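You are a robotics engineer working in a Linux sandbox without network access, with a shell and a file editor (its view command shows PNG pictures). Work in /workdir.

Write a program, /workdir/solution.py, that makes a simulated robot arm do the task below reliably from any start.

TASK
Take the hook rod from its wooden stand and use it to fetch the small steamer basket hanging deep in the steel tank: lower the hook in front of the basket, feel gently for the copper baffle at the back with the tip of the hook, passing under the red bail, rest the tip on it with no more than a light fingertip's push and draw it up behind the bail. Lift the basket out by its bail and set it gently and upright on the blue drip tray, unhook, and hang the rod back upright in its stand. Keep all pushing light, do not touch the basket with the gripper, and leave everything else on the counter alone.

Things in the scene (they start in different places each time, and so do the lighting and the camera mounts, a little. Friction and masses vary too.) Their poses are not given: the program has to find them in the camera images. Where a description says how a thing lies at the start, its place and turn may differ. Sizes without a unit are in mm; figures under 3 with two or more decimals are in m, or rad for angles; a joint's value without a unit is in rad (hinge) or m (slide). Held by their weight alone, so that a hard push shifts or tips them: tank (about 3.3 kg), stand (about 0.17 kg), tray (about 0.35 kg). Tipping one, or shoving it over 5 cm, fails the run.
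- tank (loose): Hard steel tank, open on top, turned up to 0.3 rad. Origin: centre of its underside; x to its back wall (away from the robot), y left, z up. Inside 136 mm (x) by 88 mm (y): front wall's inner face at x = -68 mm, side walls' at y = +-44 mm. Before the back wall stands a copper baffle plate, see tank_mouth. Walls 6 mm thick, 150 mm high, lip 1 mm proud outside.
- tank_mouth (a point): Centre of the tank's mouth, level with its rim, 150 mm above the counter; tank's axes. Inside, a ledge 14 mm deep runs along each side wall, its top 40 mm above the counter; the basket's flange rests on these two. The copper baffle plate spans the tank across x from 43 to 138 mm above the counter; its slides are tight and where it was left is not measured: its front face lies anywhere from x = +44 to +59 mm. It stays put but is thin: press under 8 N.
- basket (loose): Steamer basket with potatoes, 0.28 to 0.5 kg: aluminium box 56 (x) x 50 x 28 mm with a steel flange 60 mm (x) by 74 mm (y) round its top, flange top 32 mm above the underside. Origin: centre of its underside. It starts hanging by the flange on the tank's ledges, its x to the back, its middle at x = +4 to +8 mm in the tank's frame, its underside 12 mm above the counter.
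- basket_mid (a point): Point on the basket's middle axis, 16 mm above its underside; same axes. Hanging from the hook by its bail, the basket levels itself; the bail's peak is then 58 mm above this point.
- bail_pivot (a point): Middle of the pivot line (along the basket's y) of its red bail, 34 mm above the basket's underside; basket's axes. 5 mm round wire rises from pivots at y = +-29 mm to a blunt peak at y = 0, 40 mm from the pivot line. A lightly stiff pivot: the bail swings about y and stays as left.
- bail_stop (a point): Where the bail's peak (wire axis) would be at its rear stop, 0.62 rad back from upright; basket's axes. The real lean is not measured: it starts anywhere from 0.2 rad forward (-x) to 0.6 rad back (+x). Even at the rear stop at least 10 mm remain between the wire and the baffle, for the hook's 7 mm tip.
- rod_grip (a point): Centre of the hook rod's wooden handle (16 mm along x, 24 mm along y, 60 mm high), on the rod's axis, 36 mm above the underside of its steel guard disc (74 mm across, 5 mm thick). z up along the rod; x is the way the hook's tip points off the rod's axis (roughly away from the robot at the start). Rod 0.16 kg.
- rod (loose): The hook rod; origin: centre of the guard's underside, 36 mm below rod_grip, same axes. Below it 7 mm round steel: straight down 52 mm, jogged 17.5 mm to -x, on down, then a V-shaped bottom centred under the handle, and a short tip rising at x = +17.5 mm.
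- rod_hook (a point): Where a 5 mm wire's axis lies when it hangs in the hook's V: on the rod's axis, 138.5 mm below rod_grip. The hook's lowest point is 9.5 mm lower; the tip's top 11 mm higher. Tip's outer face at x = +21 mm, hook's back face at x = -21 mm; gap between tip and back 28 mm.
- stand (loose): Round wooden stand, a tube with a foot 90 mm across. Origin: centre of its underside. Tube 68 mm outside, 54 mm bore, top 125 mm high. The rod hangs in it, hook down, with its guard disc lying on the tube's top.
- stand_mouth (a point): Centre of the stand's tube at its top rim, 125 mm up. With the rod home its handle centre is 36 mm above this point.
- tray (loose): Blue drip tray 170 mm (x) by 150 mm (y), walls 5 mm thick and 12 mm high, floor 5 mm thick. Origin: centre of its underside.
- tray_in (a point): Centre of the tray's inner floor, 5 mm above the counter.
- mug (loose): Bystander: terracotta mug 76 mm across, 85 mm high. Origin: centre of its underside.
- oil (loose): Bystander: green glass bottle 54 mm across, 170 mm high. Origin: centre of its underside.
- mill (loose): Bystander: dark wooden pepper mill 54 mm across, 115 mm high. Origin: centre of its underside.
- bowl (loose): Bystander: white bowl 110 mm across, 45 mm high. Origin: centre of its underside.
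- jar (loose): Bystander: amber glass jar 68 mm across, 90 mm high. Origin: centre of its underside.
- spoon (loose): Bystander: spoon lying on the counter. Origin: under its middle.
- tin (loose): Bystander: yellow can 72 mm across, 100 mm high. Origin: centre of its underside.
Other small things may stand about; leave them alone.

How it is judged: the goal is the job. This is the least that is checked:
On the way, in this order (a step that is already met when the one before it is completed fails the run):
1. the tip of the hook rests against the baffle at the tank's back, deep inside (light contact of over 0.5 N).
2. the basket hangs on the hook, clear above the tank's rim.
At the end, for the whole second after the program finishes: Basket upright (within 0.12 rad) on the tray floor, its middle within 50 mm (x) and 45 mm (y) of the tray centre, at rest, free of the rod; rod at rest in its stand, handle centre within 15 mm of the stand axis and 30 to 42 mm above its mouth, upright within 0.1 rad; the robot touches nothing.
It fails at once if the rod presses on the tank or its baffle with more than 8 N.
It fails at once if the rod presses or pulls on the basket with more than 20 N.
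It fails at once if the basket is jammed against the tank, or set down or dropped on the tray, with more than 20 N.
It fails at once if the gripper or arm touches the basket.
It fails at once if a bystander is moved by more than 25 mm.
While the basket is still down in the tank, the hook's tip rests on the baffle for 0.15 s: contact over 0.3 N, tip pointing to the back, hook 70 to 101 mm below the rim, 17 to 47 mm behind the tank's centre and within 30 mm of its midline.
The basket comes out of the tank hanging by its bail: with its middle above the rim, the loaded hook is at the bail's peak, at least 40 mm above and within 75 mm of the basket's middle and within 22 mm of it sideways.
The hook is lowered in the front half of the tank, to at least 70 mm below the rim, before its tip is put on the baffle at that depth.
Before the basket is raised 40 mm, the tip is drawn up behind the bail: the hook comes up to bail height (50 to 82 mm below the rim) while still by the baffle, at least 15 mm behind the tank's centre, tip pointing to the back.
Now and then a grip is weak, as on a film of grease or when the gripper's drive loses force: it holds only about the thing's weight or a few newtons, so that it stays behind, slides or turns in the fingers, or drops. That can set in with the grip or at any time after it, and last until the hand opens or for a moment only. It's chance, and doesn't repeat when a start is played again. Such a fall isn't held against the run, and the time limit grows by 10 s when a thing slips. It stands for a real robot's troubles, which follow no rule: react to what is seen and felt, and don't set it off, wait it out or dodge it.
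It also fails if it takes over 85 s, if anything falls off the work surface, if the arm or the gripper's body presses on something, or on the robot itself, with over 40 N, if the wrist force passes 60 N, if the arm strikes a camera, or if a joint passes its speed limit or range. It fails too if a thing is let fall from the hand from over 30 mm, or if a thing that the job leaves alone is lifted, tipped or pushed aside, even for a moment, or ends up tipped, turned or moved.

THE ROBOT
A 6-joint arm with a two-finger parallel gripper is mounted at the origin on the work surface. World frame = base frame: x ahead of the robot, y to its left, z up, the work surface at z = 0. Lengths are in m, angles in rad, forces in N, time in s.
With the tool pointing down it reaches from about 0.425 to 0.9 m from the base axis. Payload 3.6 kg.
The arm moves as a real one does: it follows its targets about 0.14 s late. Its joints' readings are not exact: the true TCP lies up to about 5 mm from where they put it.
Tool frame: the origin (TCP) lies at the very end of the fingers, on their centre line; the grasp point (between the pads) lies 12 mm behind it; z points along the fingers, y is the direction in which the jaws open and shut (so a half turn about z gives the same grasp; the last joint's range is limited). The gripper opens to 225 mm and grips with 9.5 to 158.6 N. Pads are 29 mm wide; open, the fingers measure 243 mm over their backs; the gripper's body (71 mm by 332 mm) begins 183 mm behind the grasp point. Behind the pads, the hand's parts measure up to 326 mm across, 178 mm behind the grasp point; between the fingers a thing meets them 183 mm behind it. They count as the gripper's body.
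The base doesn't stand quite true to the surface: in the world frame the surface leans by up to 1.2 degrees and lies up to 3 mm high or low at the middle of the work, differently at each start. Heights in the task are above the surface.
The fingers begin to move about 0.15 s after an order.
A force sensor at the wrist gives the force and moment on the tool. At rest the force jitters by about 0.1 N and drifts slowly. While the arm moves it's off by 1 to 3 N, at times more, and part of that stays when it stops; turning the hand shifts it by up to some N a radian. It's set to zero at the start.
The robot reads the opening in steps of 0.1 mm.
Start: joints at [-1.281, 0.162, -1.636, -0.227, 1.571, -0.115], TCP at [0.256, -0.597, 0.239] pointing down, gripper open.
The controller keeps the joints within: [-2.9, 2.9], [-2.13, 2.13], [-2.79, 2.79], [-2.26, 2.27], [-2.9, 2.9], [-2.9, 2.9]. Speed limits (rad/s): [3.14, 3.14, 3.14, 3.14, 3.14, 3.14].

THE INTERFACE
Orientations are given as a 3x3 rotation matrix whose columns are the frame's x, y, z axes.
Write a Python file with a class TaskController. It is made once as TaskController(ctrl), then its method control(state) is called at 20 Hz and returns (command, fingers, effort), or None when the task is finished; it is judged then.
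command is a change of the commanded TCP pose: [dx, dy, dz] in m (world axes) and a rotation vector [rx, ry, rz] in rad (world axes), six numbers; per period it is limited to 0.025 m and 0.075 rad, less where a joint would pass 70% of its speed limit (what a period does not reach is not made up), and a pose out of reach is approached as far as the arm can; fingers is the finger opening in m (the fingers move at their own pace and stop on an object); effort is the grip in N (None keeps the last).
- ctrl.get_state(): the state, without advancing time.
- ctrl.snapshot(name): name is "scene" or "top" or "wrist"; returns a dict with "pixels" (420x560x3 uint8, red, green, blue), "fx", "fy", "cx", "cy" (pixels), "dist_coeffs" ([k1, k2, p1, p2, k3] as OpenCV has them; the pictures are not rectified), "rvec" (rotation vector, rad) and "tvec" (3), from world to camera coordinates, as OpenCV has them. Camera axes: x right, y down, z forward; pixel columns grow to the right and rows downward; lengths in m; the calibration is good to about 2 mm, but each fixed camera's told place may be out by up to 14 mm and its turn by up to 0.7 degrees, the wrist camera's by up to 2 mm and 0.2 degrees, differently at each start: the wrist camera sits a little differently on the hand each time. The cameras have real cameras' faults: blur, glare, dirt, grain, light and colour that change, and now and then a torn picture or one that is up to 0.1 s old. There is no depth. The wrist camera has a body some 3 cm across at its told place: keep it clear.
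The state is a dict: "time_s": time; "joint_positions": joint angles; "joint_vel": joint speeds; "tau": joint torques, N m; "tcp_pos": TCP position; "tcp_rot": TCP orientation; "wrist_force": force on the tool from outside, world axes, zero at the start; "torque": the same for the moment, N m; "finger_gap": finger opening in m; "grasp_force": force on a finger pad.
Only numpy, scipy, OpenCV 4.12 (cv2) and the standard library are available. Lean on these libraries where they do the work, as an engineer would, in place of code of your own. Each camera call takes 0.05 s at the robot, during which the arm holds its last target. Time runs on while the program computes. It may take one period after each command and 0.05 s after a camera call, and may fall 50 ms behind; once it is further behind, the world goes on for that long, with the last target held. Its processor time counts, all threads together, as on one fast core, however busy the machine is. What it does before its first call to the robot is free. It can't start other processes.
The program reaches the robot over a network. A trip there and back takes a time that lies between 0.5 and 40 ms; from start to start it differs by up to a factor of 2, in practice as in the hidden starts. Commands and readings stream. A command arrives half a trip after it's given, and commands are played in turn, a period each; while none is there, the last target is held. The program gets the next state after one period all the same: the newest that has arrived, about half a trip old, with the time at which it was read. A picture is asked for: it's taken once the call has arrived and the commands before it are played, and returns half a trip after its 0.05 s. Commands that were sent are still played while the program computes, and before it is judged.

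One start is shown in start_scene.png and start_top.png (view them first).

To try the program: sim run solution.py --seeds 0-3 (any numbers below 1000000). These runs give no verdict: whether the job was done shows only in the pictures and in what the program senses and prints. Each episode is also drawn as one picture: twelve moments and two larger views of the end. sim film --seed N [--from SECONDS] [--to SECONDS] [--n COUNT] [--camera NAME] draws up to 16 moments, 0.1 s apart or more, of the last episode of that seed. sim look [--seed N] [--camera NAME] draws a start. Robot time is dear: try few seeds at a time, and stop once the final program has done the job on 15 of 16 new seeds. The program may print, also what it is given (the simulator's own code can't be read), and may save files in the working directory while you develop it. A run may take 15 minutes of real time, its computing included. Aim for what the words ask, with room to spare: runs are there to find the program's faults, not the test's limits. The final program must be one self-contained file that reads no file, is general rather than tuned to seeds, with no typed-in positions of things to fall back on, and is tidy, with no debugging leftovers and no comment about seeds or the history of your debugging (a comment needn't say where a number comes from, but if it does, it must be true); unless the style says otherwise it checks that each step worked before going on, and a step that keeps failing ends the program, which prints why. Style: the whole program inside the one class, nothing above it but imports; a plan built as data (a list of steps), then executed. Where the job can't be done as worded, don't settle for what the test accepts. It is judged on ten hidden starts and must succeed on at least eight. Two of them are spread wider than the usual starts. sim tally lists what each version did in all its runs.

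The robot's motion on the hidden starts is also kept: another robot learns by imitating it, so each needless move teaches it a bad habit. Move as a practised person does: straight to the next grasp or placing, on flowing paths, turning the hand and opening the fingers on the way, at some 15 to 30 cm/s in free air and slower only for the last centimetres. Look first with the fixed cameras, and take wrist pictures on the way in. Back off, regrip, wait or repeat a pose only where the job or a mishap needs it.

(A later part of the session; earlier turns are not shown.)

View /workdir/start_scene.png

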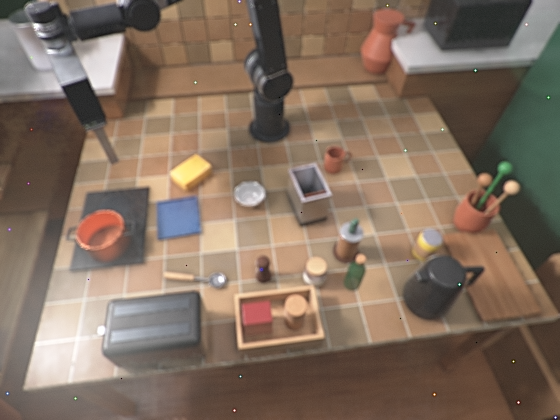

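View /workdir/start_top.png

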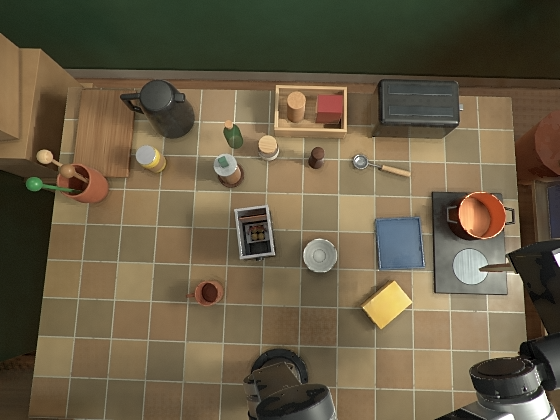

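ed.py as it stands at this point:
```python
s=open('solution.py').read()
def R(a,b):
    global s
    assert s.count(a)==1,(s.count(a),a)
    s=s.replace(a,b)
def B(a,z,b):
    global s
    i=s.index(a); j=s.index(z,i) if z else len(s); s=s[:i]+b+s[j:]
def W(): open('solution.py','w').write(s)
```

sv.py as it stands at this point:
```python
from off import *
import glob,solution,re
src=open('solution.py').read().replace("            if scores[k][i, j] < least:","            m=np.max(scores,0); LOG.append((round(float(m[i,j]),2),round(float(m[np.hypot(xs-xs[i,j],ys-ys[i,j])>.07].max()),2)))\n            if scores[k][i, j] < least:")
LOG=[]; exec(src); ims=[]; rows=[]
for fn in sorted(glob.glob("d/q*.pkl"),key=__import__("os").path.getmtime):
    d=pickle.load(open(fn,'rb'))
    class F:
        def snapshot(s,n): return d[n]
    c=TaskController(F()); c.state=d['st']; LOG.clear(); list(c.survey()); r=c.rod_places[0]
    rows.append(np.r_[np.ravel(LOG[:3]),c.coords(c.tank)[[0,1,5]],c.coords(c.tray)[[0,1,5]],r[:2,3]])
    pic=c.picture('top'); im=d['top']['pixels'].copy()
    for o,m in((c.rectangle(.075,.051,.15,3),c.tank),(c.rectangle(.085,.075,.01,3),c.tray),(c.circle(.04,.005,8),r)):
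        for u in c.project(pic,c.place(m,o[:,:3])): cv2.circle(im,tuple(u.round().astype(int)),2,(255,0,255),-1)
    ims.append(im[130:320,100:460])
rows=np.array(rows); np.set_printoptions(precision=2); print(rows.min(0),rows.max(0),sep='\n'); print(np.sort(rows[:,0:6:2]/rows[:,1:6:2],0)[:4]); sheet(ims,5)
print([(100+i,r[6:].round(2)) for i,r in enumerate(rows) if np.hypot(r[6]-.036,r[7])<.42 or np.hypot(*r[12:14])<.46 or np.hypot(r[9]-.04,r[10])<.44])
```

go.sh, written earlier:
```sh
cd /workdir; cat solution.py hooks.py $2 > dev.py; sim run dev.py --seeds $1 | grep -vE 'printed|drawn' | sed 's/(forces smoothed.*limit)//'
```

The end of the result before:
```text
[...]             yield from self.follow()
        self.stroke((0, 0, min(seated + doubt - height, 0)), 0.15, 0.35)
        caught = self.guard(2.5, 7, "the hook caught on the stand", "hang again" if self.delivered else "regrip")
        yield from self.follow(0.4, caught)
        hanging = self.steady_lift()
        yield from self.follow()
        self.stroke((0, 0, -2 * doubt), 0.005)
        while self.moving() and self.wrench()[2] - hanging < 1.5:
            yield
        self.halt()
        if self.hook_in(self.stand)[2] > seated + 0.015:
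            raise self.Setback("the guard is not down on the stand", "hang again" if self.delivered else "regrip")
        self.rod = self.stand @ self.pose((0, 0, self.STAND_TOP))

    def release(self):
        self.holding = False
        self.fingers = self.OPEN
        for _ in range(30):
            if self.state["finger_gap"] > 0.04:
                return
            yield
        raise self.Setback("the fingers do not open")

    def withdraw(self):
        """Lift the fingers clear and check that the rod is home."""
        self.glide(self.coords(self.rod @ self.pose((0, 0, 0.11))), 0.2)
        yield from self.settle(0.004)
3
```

```bash
cd /workdir; python3 - <<'E'
from ed import *
R('''        loaded = self.steady_lift()
''','''        loaded = self.steady_lift()
        relief = np.clip(0.6 * (self.unloaded[2] - loaded), 1.7, 2.4)
''')
R("- loaded < 1.7:","- loaded < relief:")
R("rested, risen = 0, 0.0\n","rested, risen, least = 0, 0.0, np.inf\n")
R('''            push = self.tip_push(self.unloaded)
            if self.hook_in(self.tank)[0] > furthest''','''            push = self.tip_push(self.unloaded)
            least = min(least, push)
            if self.hook_in(self.tank)[0] > furthest''')
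R("            if push < 0.7 or self.moving(0.3):\n","            if push < np.clip(least + 0.5, 0.7, 1.5):    # more than it takes to swing the bail\n")
R('''        return self.pose((*pose[:2, 3], self.tray[2, 3]), (0, 0, self.coords(pose)[5])) if self.share(hits) > 0.5 else None
''','''        pose[2, 3] = self.tray[2, 3]
        return self.level(pose) if self.share(hits) > 0.5 else None
''')
R('''            weights = part * (np.clip(0.5 + (high - distance) / cell, 0, 1) - np.clip(0.5 + (low - distance) / cell, 0, 1))
''','''            below_high, below_low = (np.clip(0.5 + (limit - distance) / cell, 0, 1) for limit in (high, low))
            weights = part * (below_high - below_low)
''')
R('''        disc = np.sort([match(view, band(radius, 0.025, 0.035, s) - band(radius, 0.039, 0.049, s)) for s in sectors], 0)[1]
''','''        arcs = [match(view, band(radius, 0.025, 0.035, part) - band(radius, 0.039, 0.049, part)) for part in sectors]
        disc = np.sort(arcs, axis=0)[1]    # the handle may hide one arc
''')
R("    def release(self):\n",'    def release(self):\n        """Open the fingers."""\n')
W()
E
awk 'length>120' solution.py | wc -l; python3 sv.py | head -3
echo "[('lift_basket',0.1,None,.02396,True),('lower_hook',0,None,.0239,True),('draw_rod',0.0,None,.02405,True),('draw_rod',0.5,None,.02397,False)]" > cases.txt; bash go.sh 204-207 inj.py | grep -v survey
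```

```text
0
[ 0.32  0.1   0.31  0.12  0.1   0.06  0.42 -0.16 -0.3   0.4  -0.37 -0.3   0.39 -0.4 ]
[0.73 0.31 0.53 0.2  0.28 0.14 0.67 0.12 0.3  0.65 0.4  0.3  0.67 0.37]
[[1.84 1.83 1.11]
seed 204: ran (56.14 s, 0.26 s of it while the program computed)
  peaks : {'wrist_N': 8.46, 'joint_speed': 0.21}
    log 45
    ('lower_hook', 0, None, 0.0239, True)
       shifted feel_baffle [-0.0004 -0.     -0.0135  0.      0.0786 -0.    ]
    16.7 s, feel_baffle: the grip is weak or the rod has slipped
    28.4 s, draw_rod: the grip is weak or the rod has slipped
    touch [28.5 -0.5 63.4] exp 28.8 bxy [ 5.7 -0.2] G [  1.    0.2 -15.4] push max 2.3 0.7 0.1 -0.0 -0.0 0.0 -0.0 0.0 0.1 0.0 0.0 0.0 -0.1 -0.1 -0.1 -0.0 0.0 -0.0 -0.0 0.0 0.0 0.0 -0.0 0.0 0.0 -0.0 -0.0 -0.0 0.0 0.0 0.0 0.2 0.3 0.3 0.4 0.4 0.4 0.4 0.4 0.4 0.4 0.5 0.4 0.5 0.5 0.5 0.5 0.4 0.5 0.5 0.5 0.4 0.4 0.4 0.4 0.4 0.4 0.4 0.5 0.5 0.0 -0.0 0.0 0.0 0.7 0.1 0.0 -0.0 0.0 -0.1 0.1 0.0 0.0 -0.0 0.0 -0.0 -0.1 -0.1 -0.1 0.0 0.0 -0.0 0.0 -0.0 0.1 0.0 0.0 0.0 -0.0 0.0 0.1 -0.0 0.0 -0.0 0.2 0.9 1.4 1.7 1.9 2.0 1.7 1.4 1.0 0.5 0.1 0.0 0.7
    Done: the rod is in its stand and the basket is on the tray.
seed 205: ran (57.75 s, 0.41 s of it while the program computed)
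  peaks : {'wrist_N': 8.18, 'joint_speed': 0.26}
    log 46
    ('draw_rod', 0.0, None, 0.02405, True)
       shifted feel_baffle [-0.0078  0.0014 -0.0682 -0.0001  0.3314 -0.0001]
    17.3 s, feel_baffle: the grip is weak or the rod has slipped
    touch [32.7  1.7 63.7] exp 32.3 bxy [8.  1.9] G [ -0.6   0.4 -17.4] push max 2.1 0.8 1.2 1.5 1.7 1.8 1.9 1.6 1.3 0.9 0.6 0.4
    Done: the rod is in its stand and the basket is on the tray.
seed 206: ran (35.44 s, 0.24 s of it while the program computed)
  peaks : {'wrist_N': 8.14, 'joint_speed': 0.27}
    log 47
    ('draw_rod', 0.5, None, 0.02397, False)
    5.3 s, draw_rod: the grip is weak or the rod has slipped
    touch [28.   0.8 63.2] exp 28.8 bxy [6.6 1.2] G [  0.3  -0.5 -15.2] push max 2.8 0.8 1.5 2.0 2.2 2.5 2.1 1.7 1.2 0.5 -0.0 -0.0 1.0
    Done: the rod is in its stand and the basket is on the tray.
seed 207: ran (51.42 s, 0.23 s of it while the program computed)
  peaks : {'wrist_N': 8.27, 'joint_speed': 0.25}
    log 48
    ('lift_basket', 0.1, None, 0.02396, True)
    touch [37.4 -2.3 64.1] exp 35.8 bxy [ 5.2 -2. ] G [ -0.1   1.1 -16.4] push max 1.9 0.7 1.2 1.4 1.5 1.6 1.6 1.3 1.0 0.7 0.2 0.3
       shifted lift_basket [ 0.004   0.0009 -0.0329 -0.0001 -0.0925 -0.0001]
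    16.1 s, lift_basket: the grip is weak or the rod has slipped
    touch [37.7 -2.  64.1] exp 36.5 bxy [ 6.9 -1.6] G [ -0.1   1.1 -16.5] push max 2.2 0.9 1.3 1.6 1.7 1.9 1.8 1.5 1.2 0.8 0.3 0.5
    Done: the rod is in its stand and the basket is on the tray.
4 run
```

```bash
cd /workdir; for r in 300-307 308-315; do sim run solution.py --seeds $r | grep -vE 'printed' | sed 's/(forces smoothed.*limit)//' | grep -v drawn; done; python3 - <<'E'
import cv2,glob,numpy as np
ims=[]
for s in range(300,316):
    im=cv2.imread(sorted(glob.glob(f'pics/film_*_{s}.png'))[-1]); w=im[675+130:675+310,210:400]; t=im[675+110:675+330,600+120:600+480]
    x=np.hstack([cv2.resize(w,(290,275)),cv2.resize(t,(450,275),interpolation=cv2.INTER_CUBIC)]); cv2.putText(x,str(s),(5,20),0,.7,(255,255,255),2); ims.append(x)
cv2.imwrite('v.png',np.vstack([np.hstack(ims[i:i+2]) for i in range(0,8,2)]))
cv2.imwrite('v2.png',np.vstack([np.hstack(ims[i:i+2]) for i in range(8,16,2)]))
E
```

View /workdir/v.png

View /workdir/v2.png

```text
seed 300: ran (30.73 s, 0.22 s of it while the program computed)
  peaks : {'wrist_N': 8.9, 'joint_speed': 0.27}
    Done: the rod is in its stand and the basket is on the tray.
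seed 301: ran (29.63 s, 0.15 s of it while the program computed)
  peaks : {'wrist_N': 8.02, 'joint_speed': 0.24}
    Done: the rod is in its stand and the basket is on the tray.
seed 302: ran (30.85 s, 0.18 s of it while the program computed)
  peaks : {'wrist_N': 7.44, 'joint_speed': 0.27}
    Done: the rod is in its stand and the basket is on the tray.
seed 303: ran (30.02 s, 0.23 s of it while the program computed)
  peaks : {'wrist_N': 7.73, 'joint_speed': 0.21}
    Done: the rod is in its stand and the basket is on the tray.
seed 304: ran (33.29 s, 0.12 s of it while the program computed)
  peaks : {'wrist_N': 8.5, 'joint_speed': 0.35}
    Done: the rod is in its stand and the basket is on the tray.
seed 305: ran (30.7 s, 0.2 s of it while the program computed)
  peaks : {'wrist_N': 8.51, 'joint_speed': 0.19}
    Done: the rod is in its stand and the basket is on the tray.
seed 306: ran (30.17 s, 0.22 s of it while the program computed)
  peaks : {'wrist_N': 8.27, 'joint_speed': 0.23}
    Done: the rod is in its stand and the basket is on the tray.
seed 307: ran (29.58 s, 0.18 s of it while the program computed)
  peaks : {'wrist_N': 8.03, 'joint_speed': 0.26}
    Done: the rod is in its stand and the basket is on the tray.
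8 run
seed 308: ran (31.76 s, 0.24 s of it while the program computed)
  peaks : {'wrist_N': 8.73, 'joint_speed': 0.2}
    Done: the rod is in its stand and the basket is on the tray.
seed 309: ran (32.07 s, 0.26 s of it while the program computed)
  peaks : {'wrist_N': 8.82, 'joint_speed': 0.2}
    Done: the rod is in its stand and the basket is on the tray.
seed 310: ran (32.03 s, 0.26 s of it while the program computed)
  peaks : {'wrist_N': 8.78, 'joint_speed': 0.2}
    Done: the rod is in its stand and the basket is on the tray.
seed 311: ran (33.65 s, 0.13 s of it while the program computed)
  peaks : {'wrist_N': 8.51, 'joint_speed': 0.25}
    Done: the rod is in its stand and the basket is on the tray.
seed 312: ran (30.25 s, 0.24 s of it while the program computed)
  peaks : {'wrist_N': 7.63, 'joint_speed': 0.26}
    Done: the rod is in its stand and the basket is on the tray.
seed 313: ran (29.67 s, 0.23 s of it while the program computed)
  peaks : {'wrist_N': 8.32, 'joint_speed': 0.37}
    Done: the rod is in its stand and the basket is on the tray.
seed 314: ran (33.47 s, 0.22 s of it while the program computed)
  peaks : {'wrist_N': 7.76, 'joint_speed': 0.33}
    Done: the rod is in its stand and the basket is on the tray.
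seed 315: ran (31.31 s, 0.25 s of it while the program computed)
  peaks : {'wrist_N': 7.81, 'joint_speed': 0.24}
    Done: the rod is in its stand and the basket is on the tray.
8 run
```

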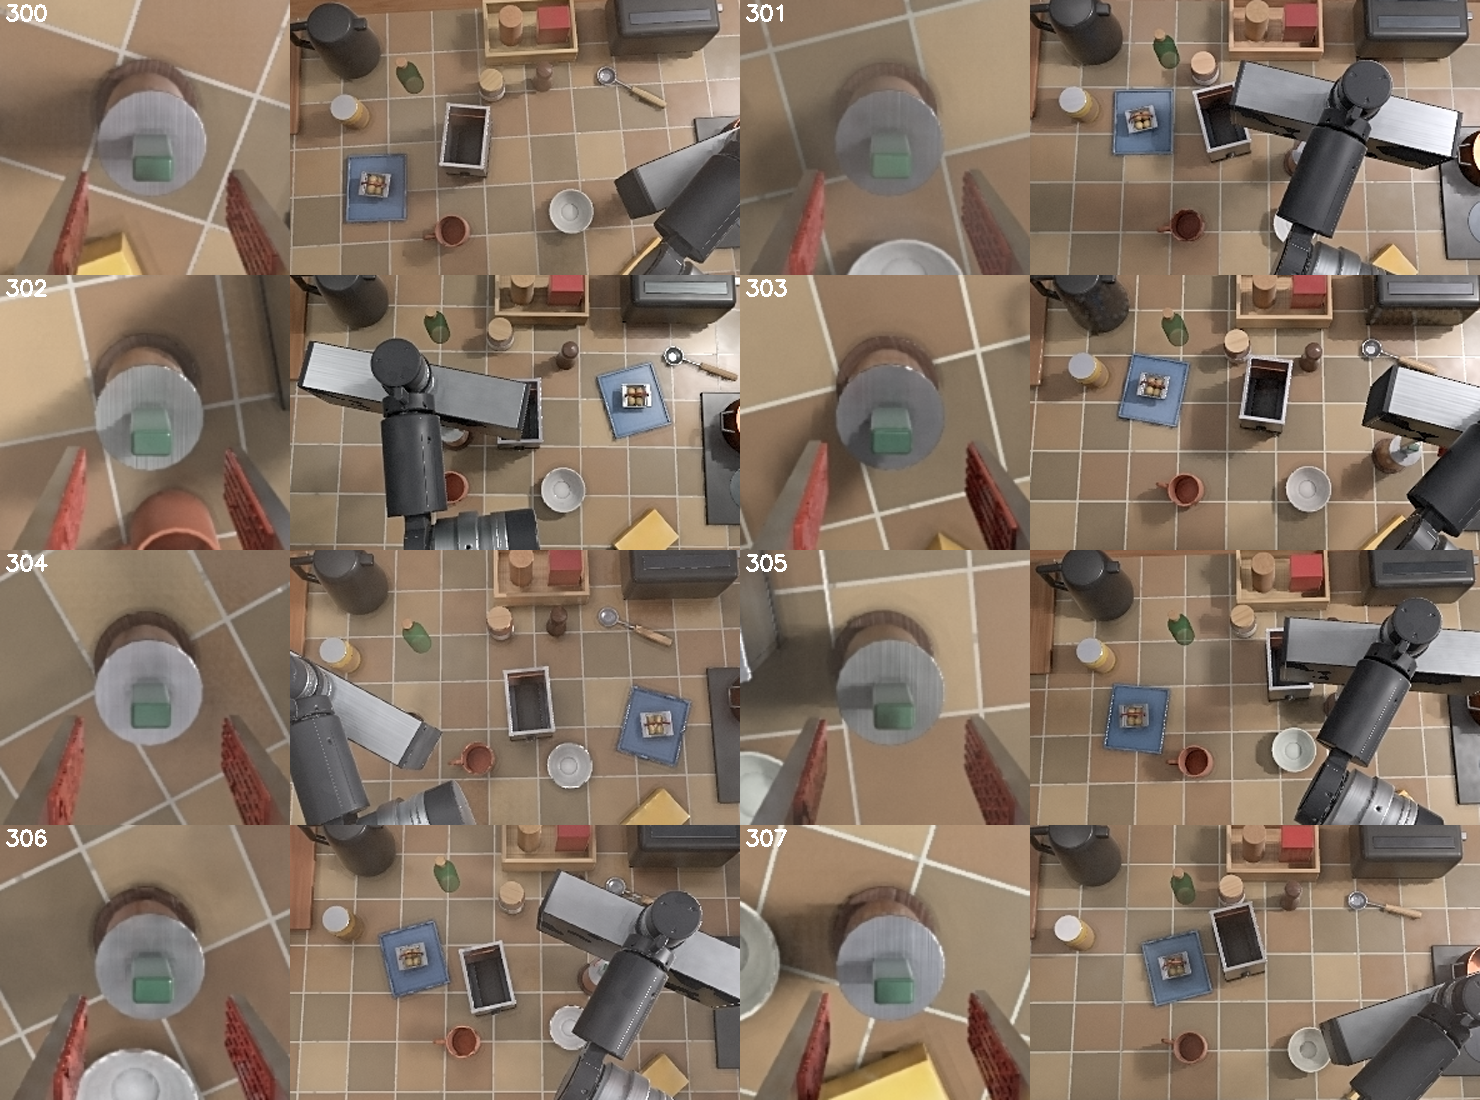

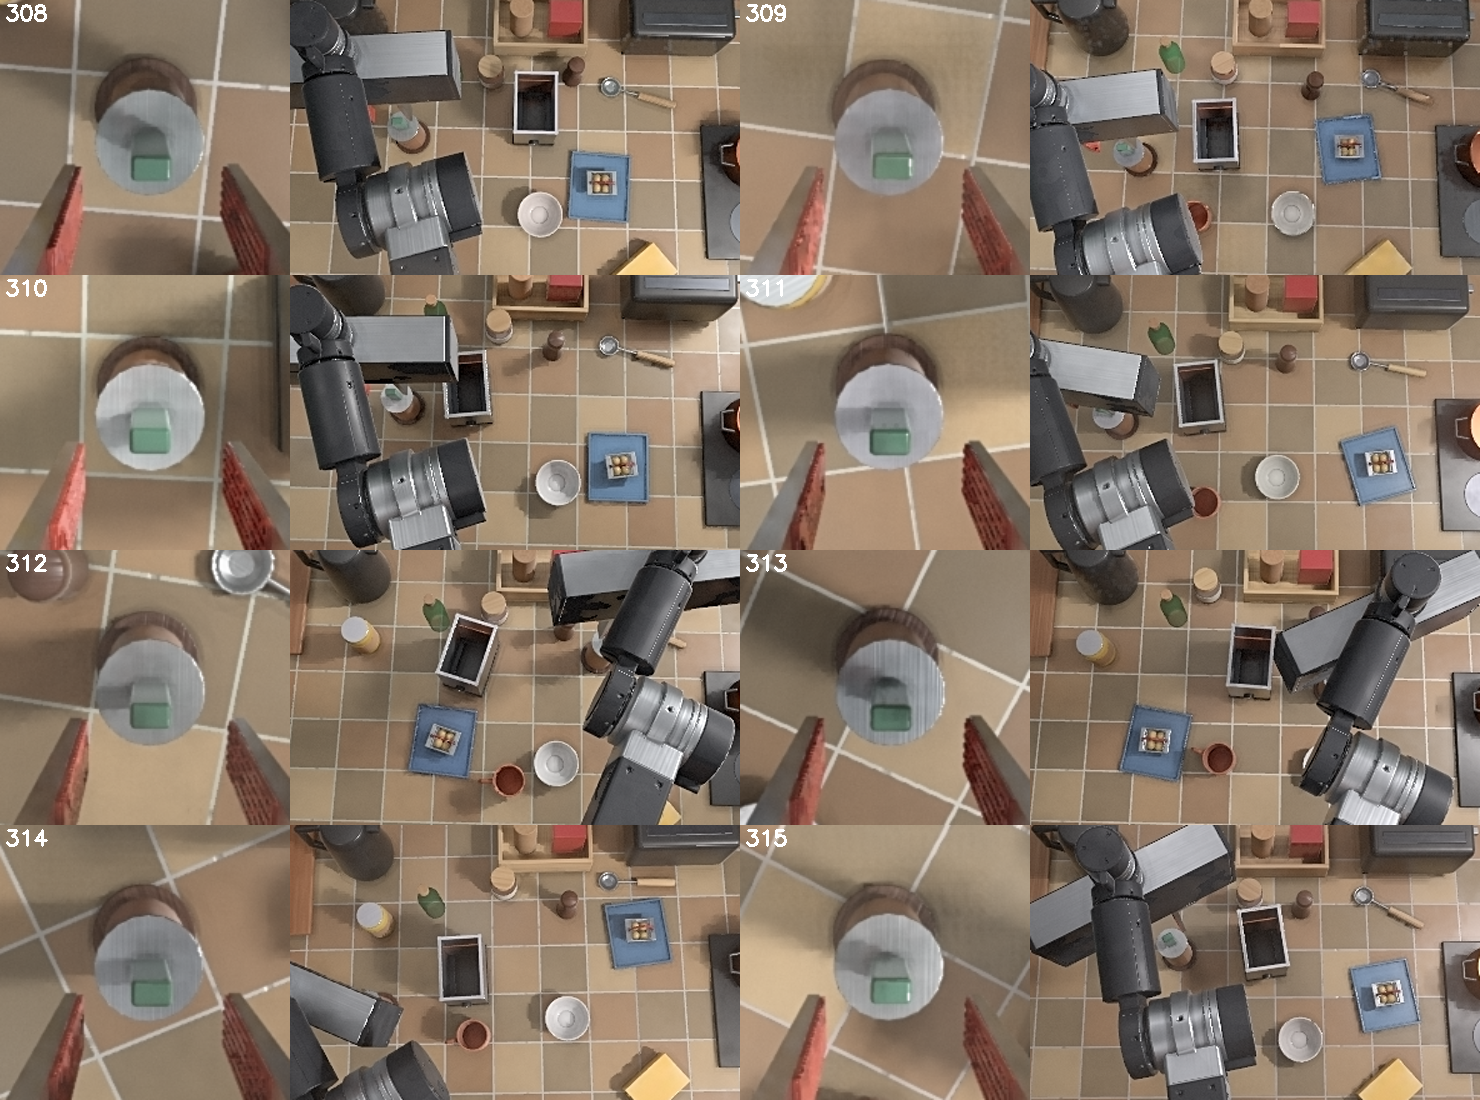

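```bash
cd /workdir; sim tally | tail -20; grep -nE 'open\(|seed|pickle' solution.py
```

```text
versions 1-1: 12 runs
version 2, probe2.py: 1 runs, on seeds 0; peak wrist force 6 N, highest fall 0 mm, largest shift of a thing to be left alone 0 mm
version 3, dev.py: 1 runs, on seeds 0; peak wrist force 8 N, highest fall 1 mm, largest shift of a thing to be left alone 0 mm
version 4, dev.py: 8 runs, on seeds 1-8; peak wrist force 66 N, highest fall 38 mm, largest shift of a thing to be left alone 0 mm
version 5, dev.py: 4 runs, on seeds 4-7; peak wrist force 18 N, highest fall 2 mm, largest shift of a thing to be left alone 0 mm
version 6, dev.py: 12 runs, on seeds 8-19; peak wrist force 8 N, highest fall 2 mm, largest shift of a thing to be left alone 0 mm
version 7, dev.py: 8 runs, on seeds 20-27; peak wrist force 8 N, highest fall 185 mm, largest shift of a thing to be left alone 0 mm
version 8, dev.py: 8 runs, on seeds 28-35; peak wrist force 16 N, highest fall 143 mm, largest shift of a thing to be left alone 0 mm
version 9, probe3.py: 40 runs, on seeds 100-139; peak wrist force 0 N, highest fall 0 mm, largest shift of a thing to be left alone 0 mm
version 10, dev.py: 8 runs, on seeds 116-119,126-127,133-134; peak wrist force 9 N, highest fall 2 mm, largest shift of a thing to be left alone 0 mm
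version 11, dev.py: 4 runs, on seeds 200-203; peak wrist force 9 N, highest fall 2 mm, largest shift of a thing to be left alone 0 mm
version 12, dev.py: 4 runs, on seeds 204-207; peak wrist force 8 N, highest fall 3 mm, largest shift of a thing to be left alone 0 mm
version 13, solution.py as it stands: 16 runs, on seeds 300-315; peak wrist force 9 N, highest fall 2 mm, largest shift of a thing to be left alone 0 mm
```

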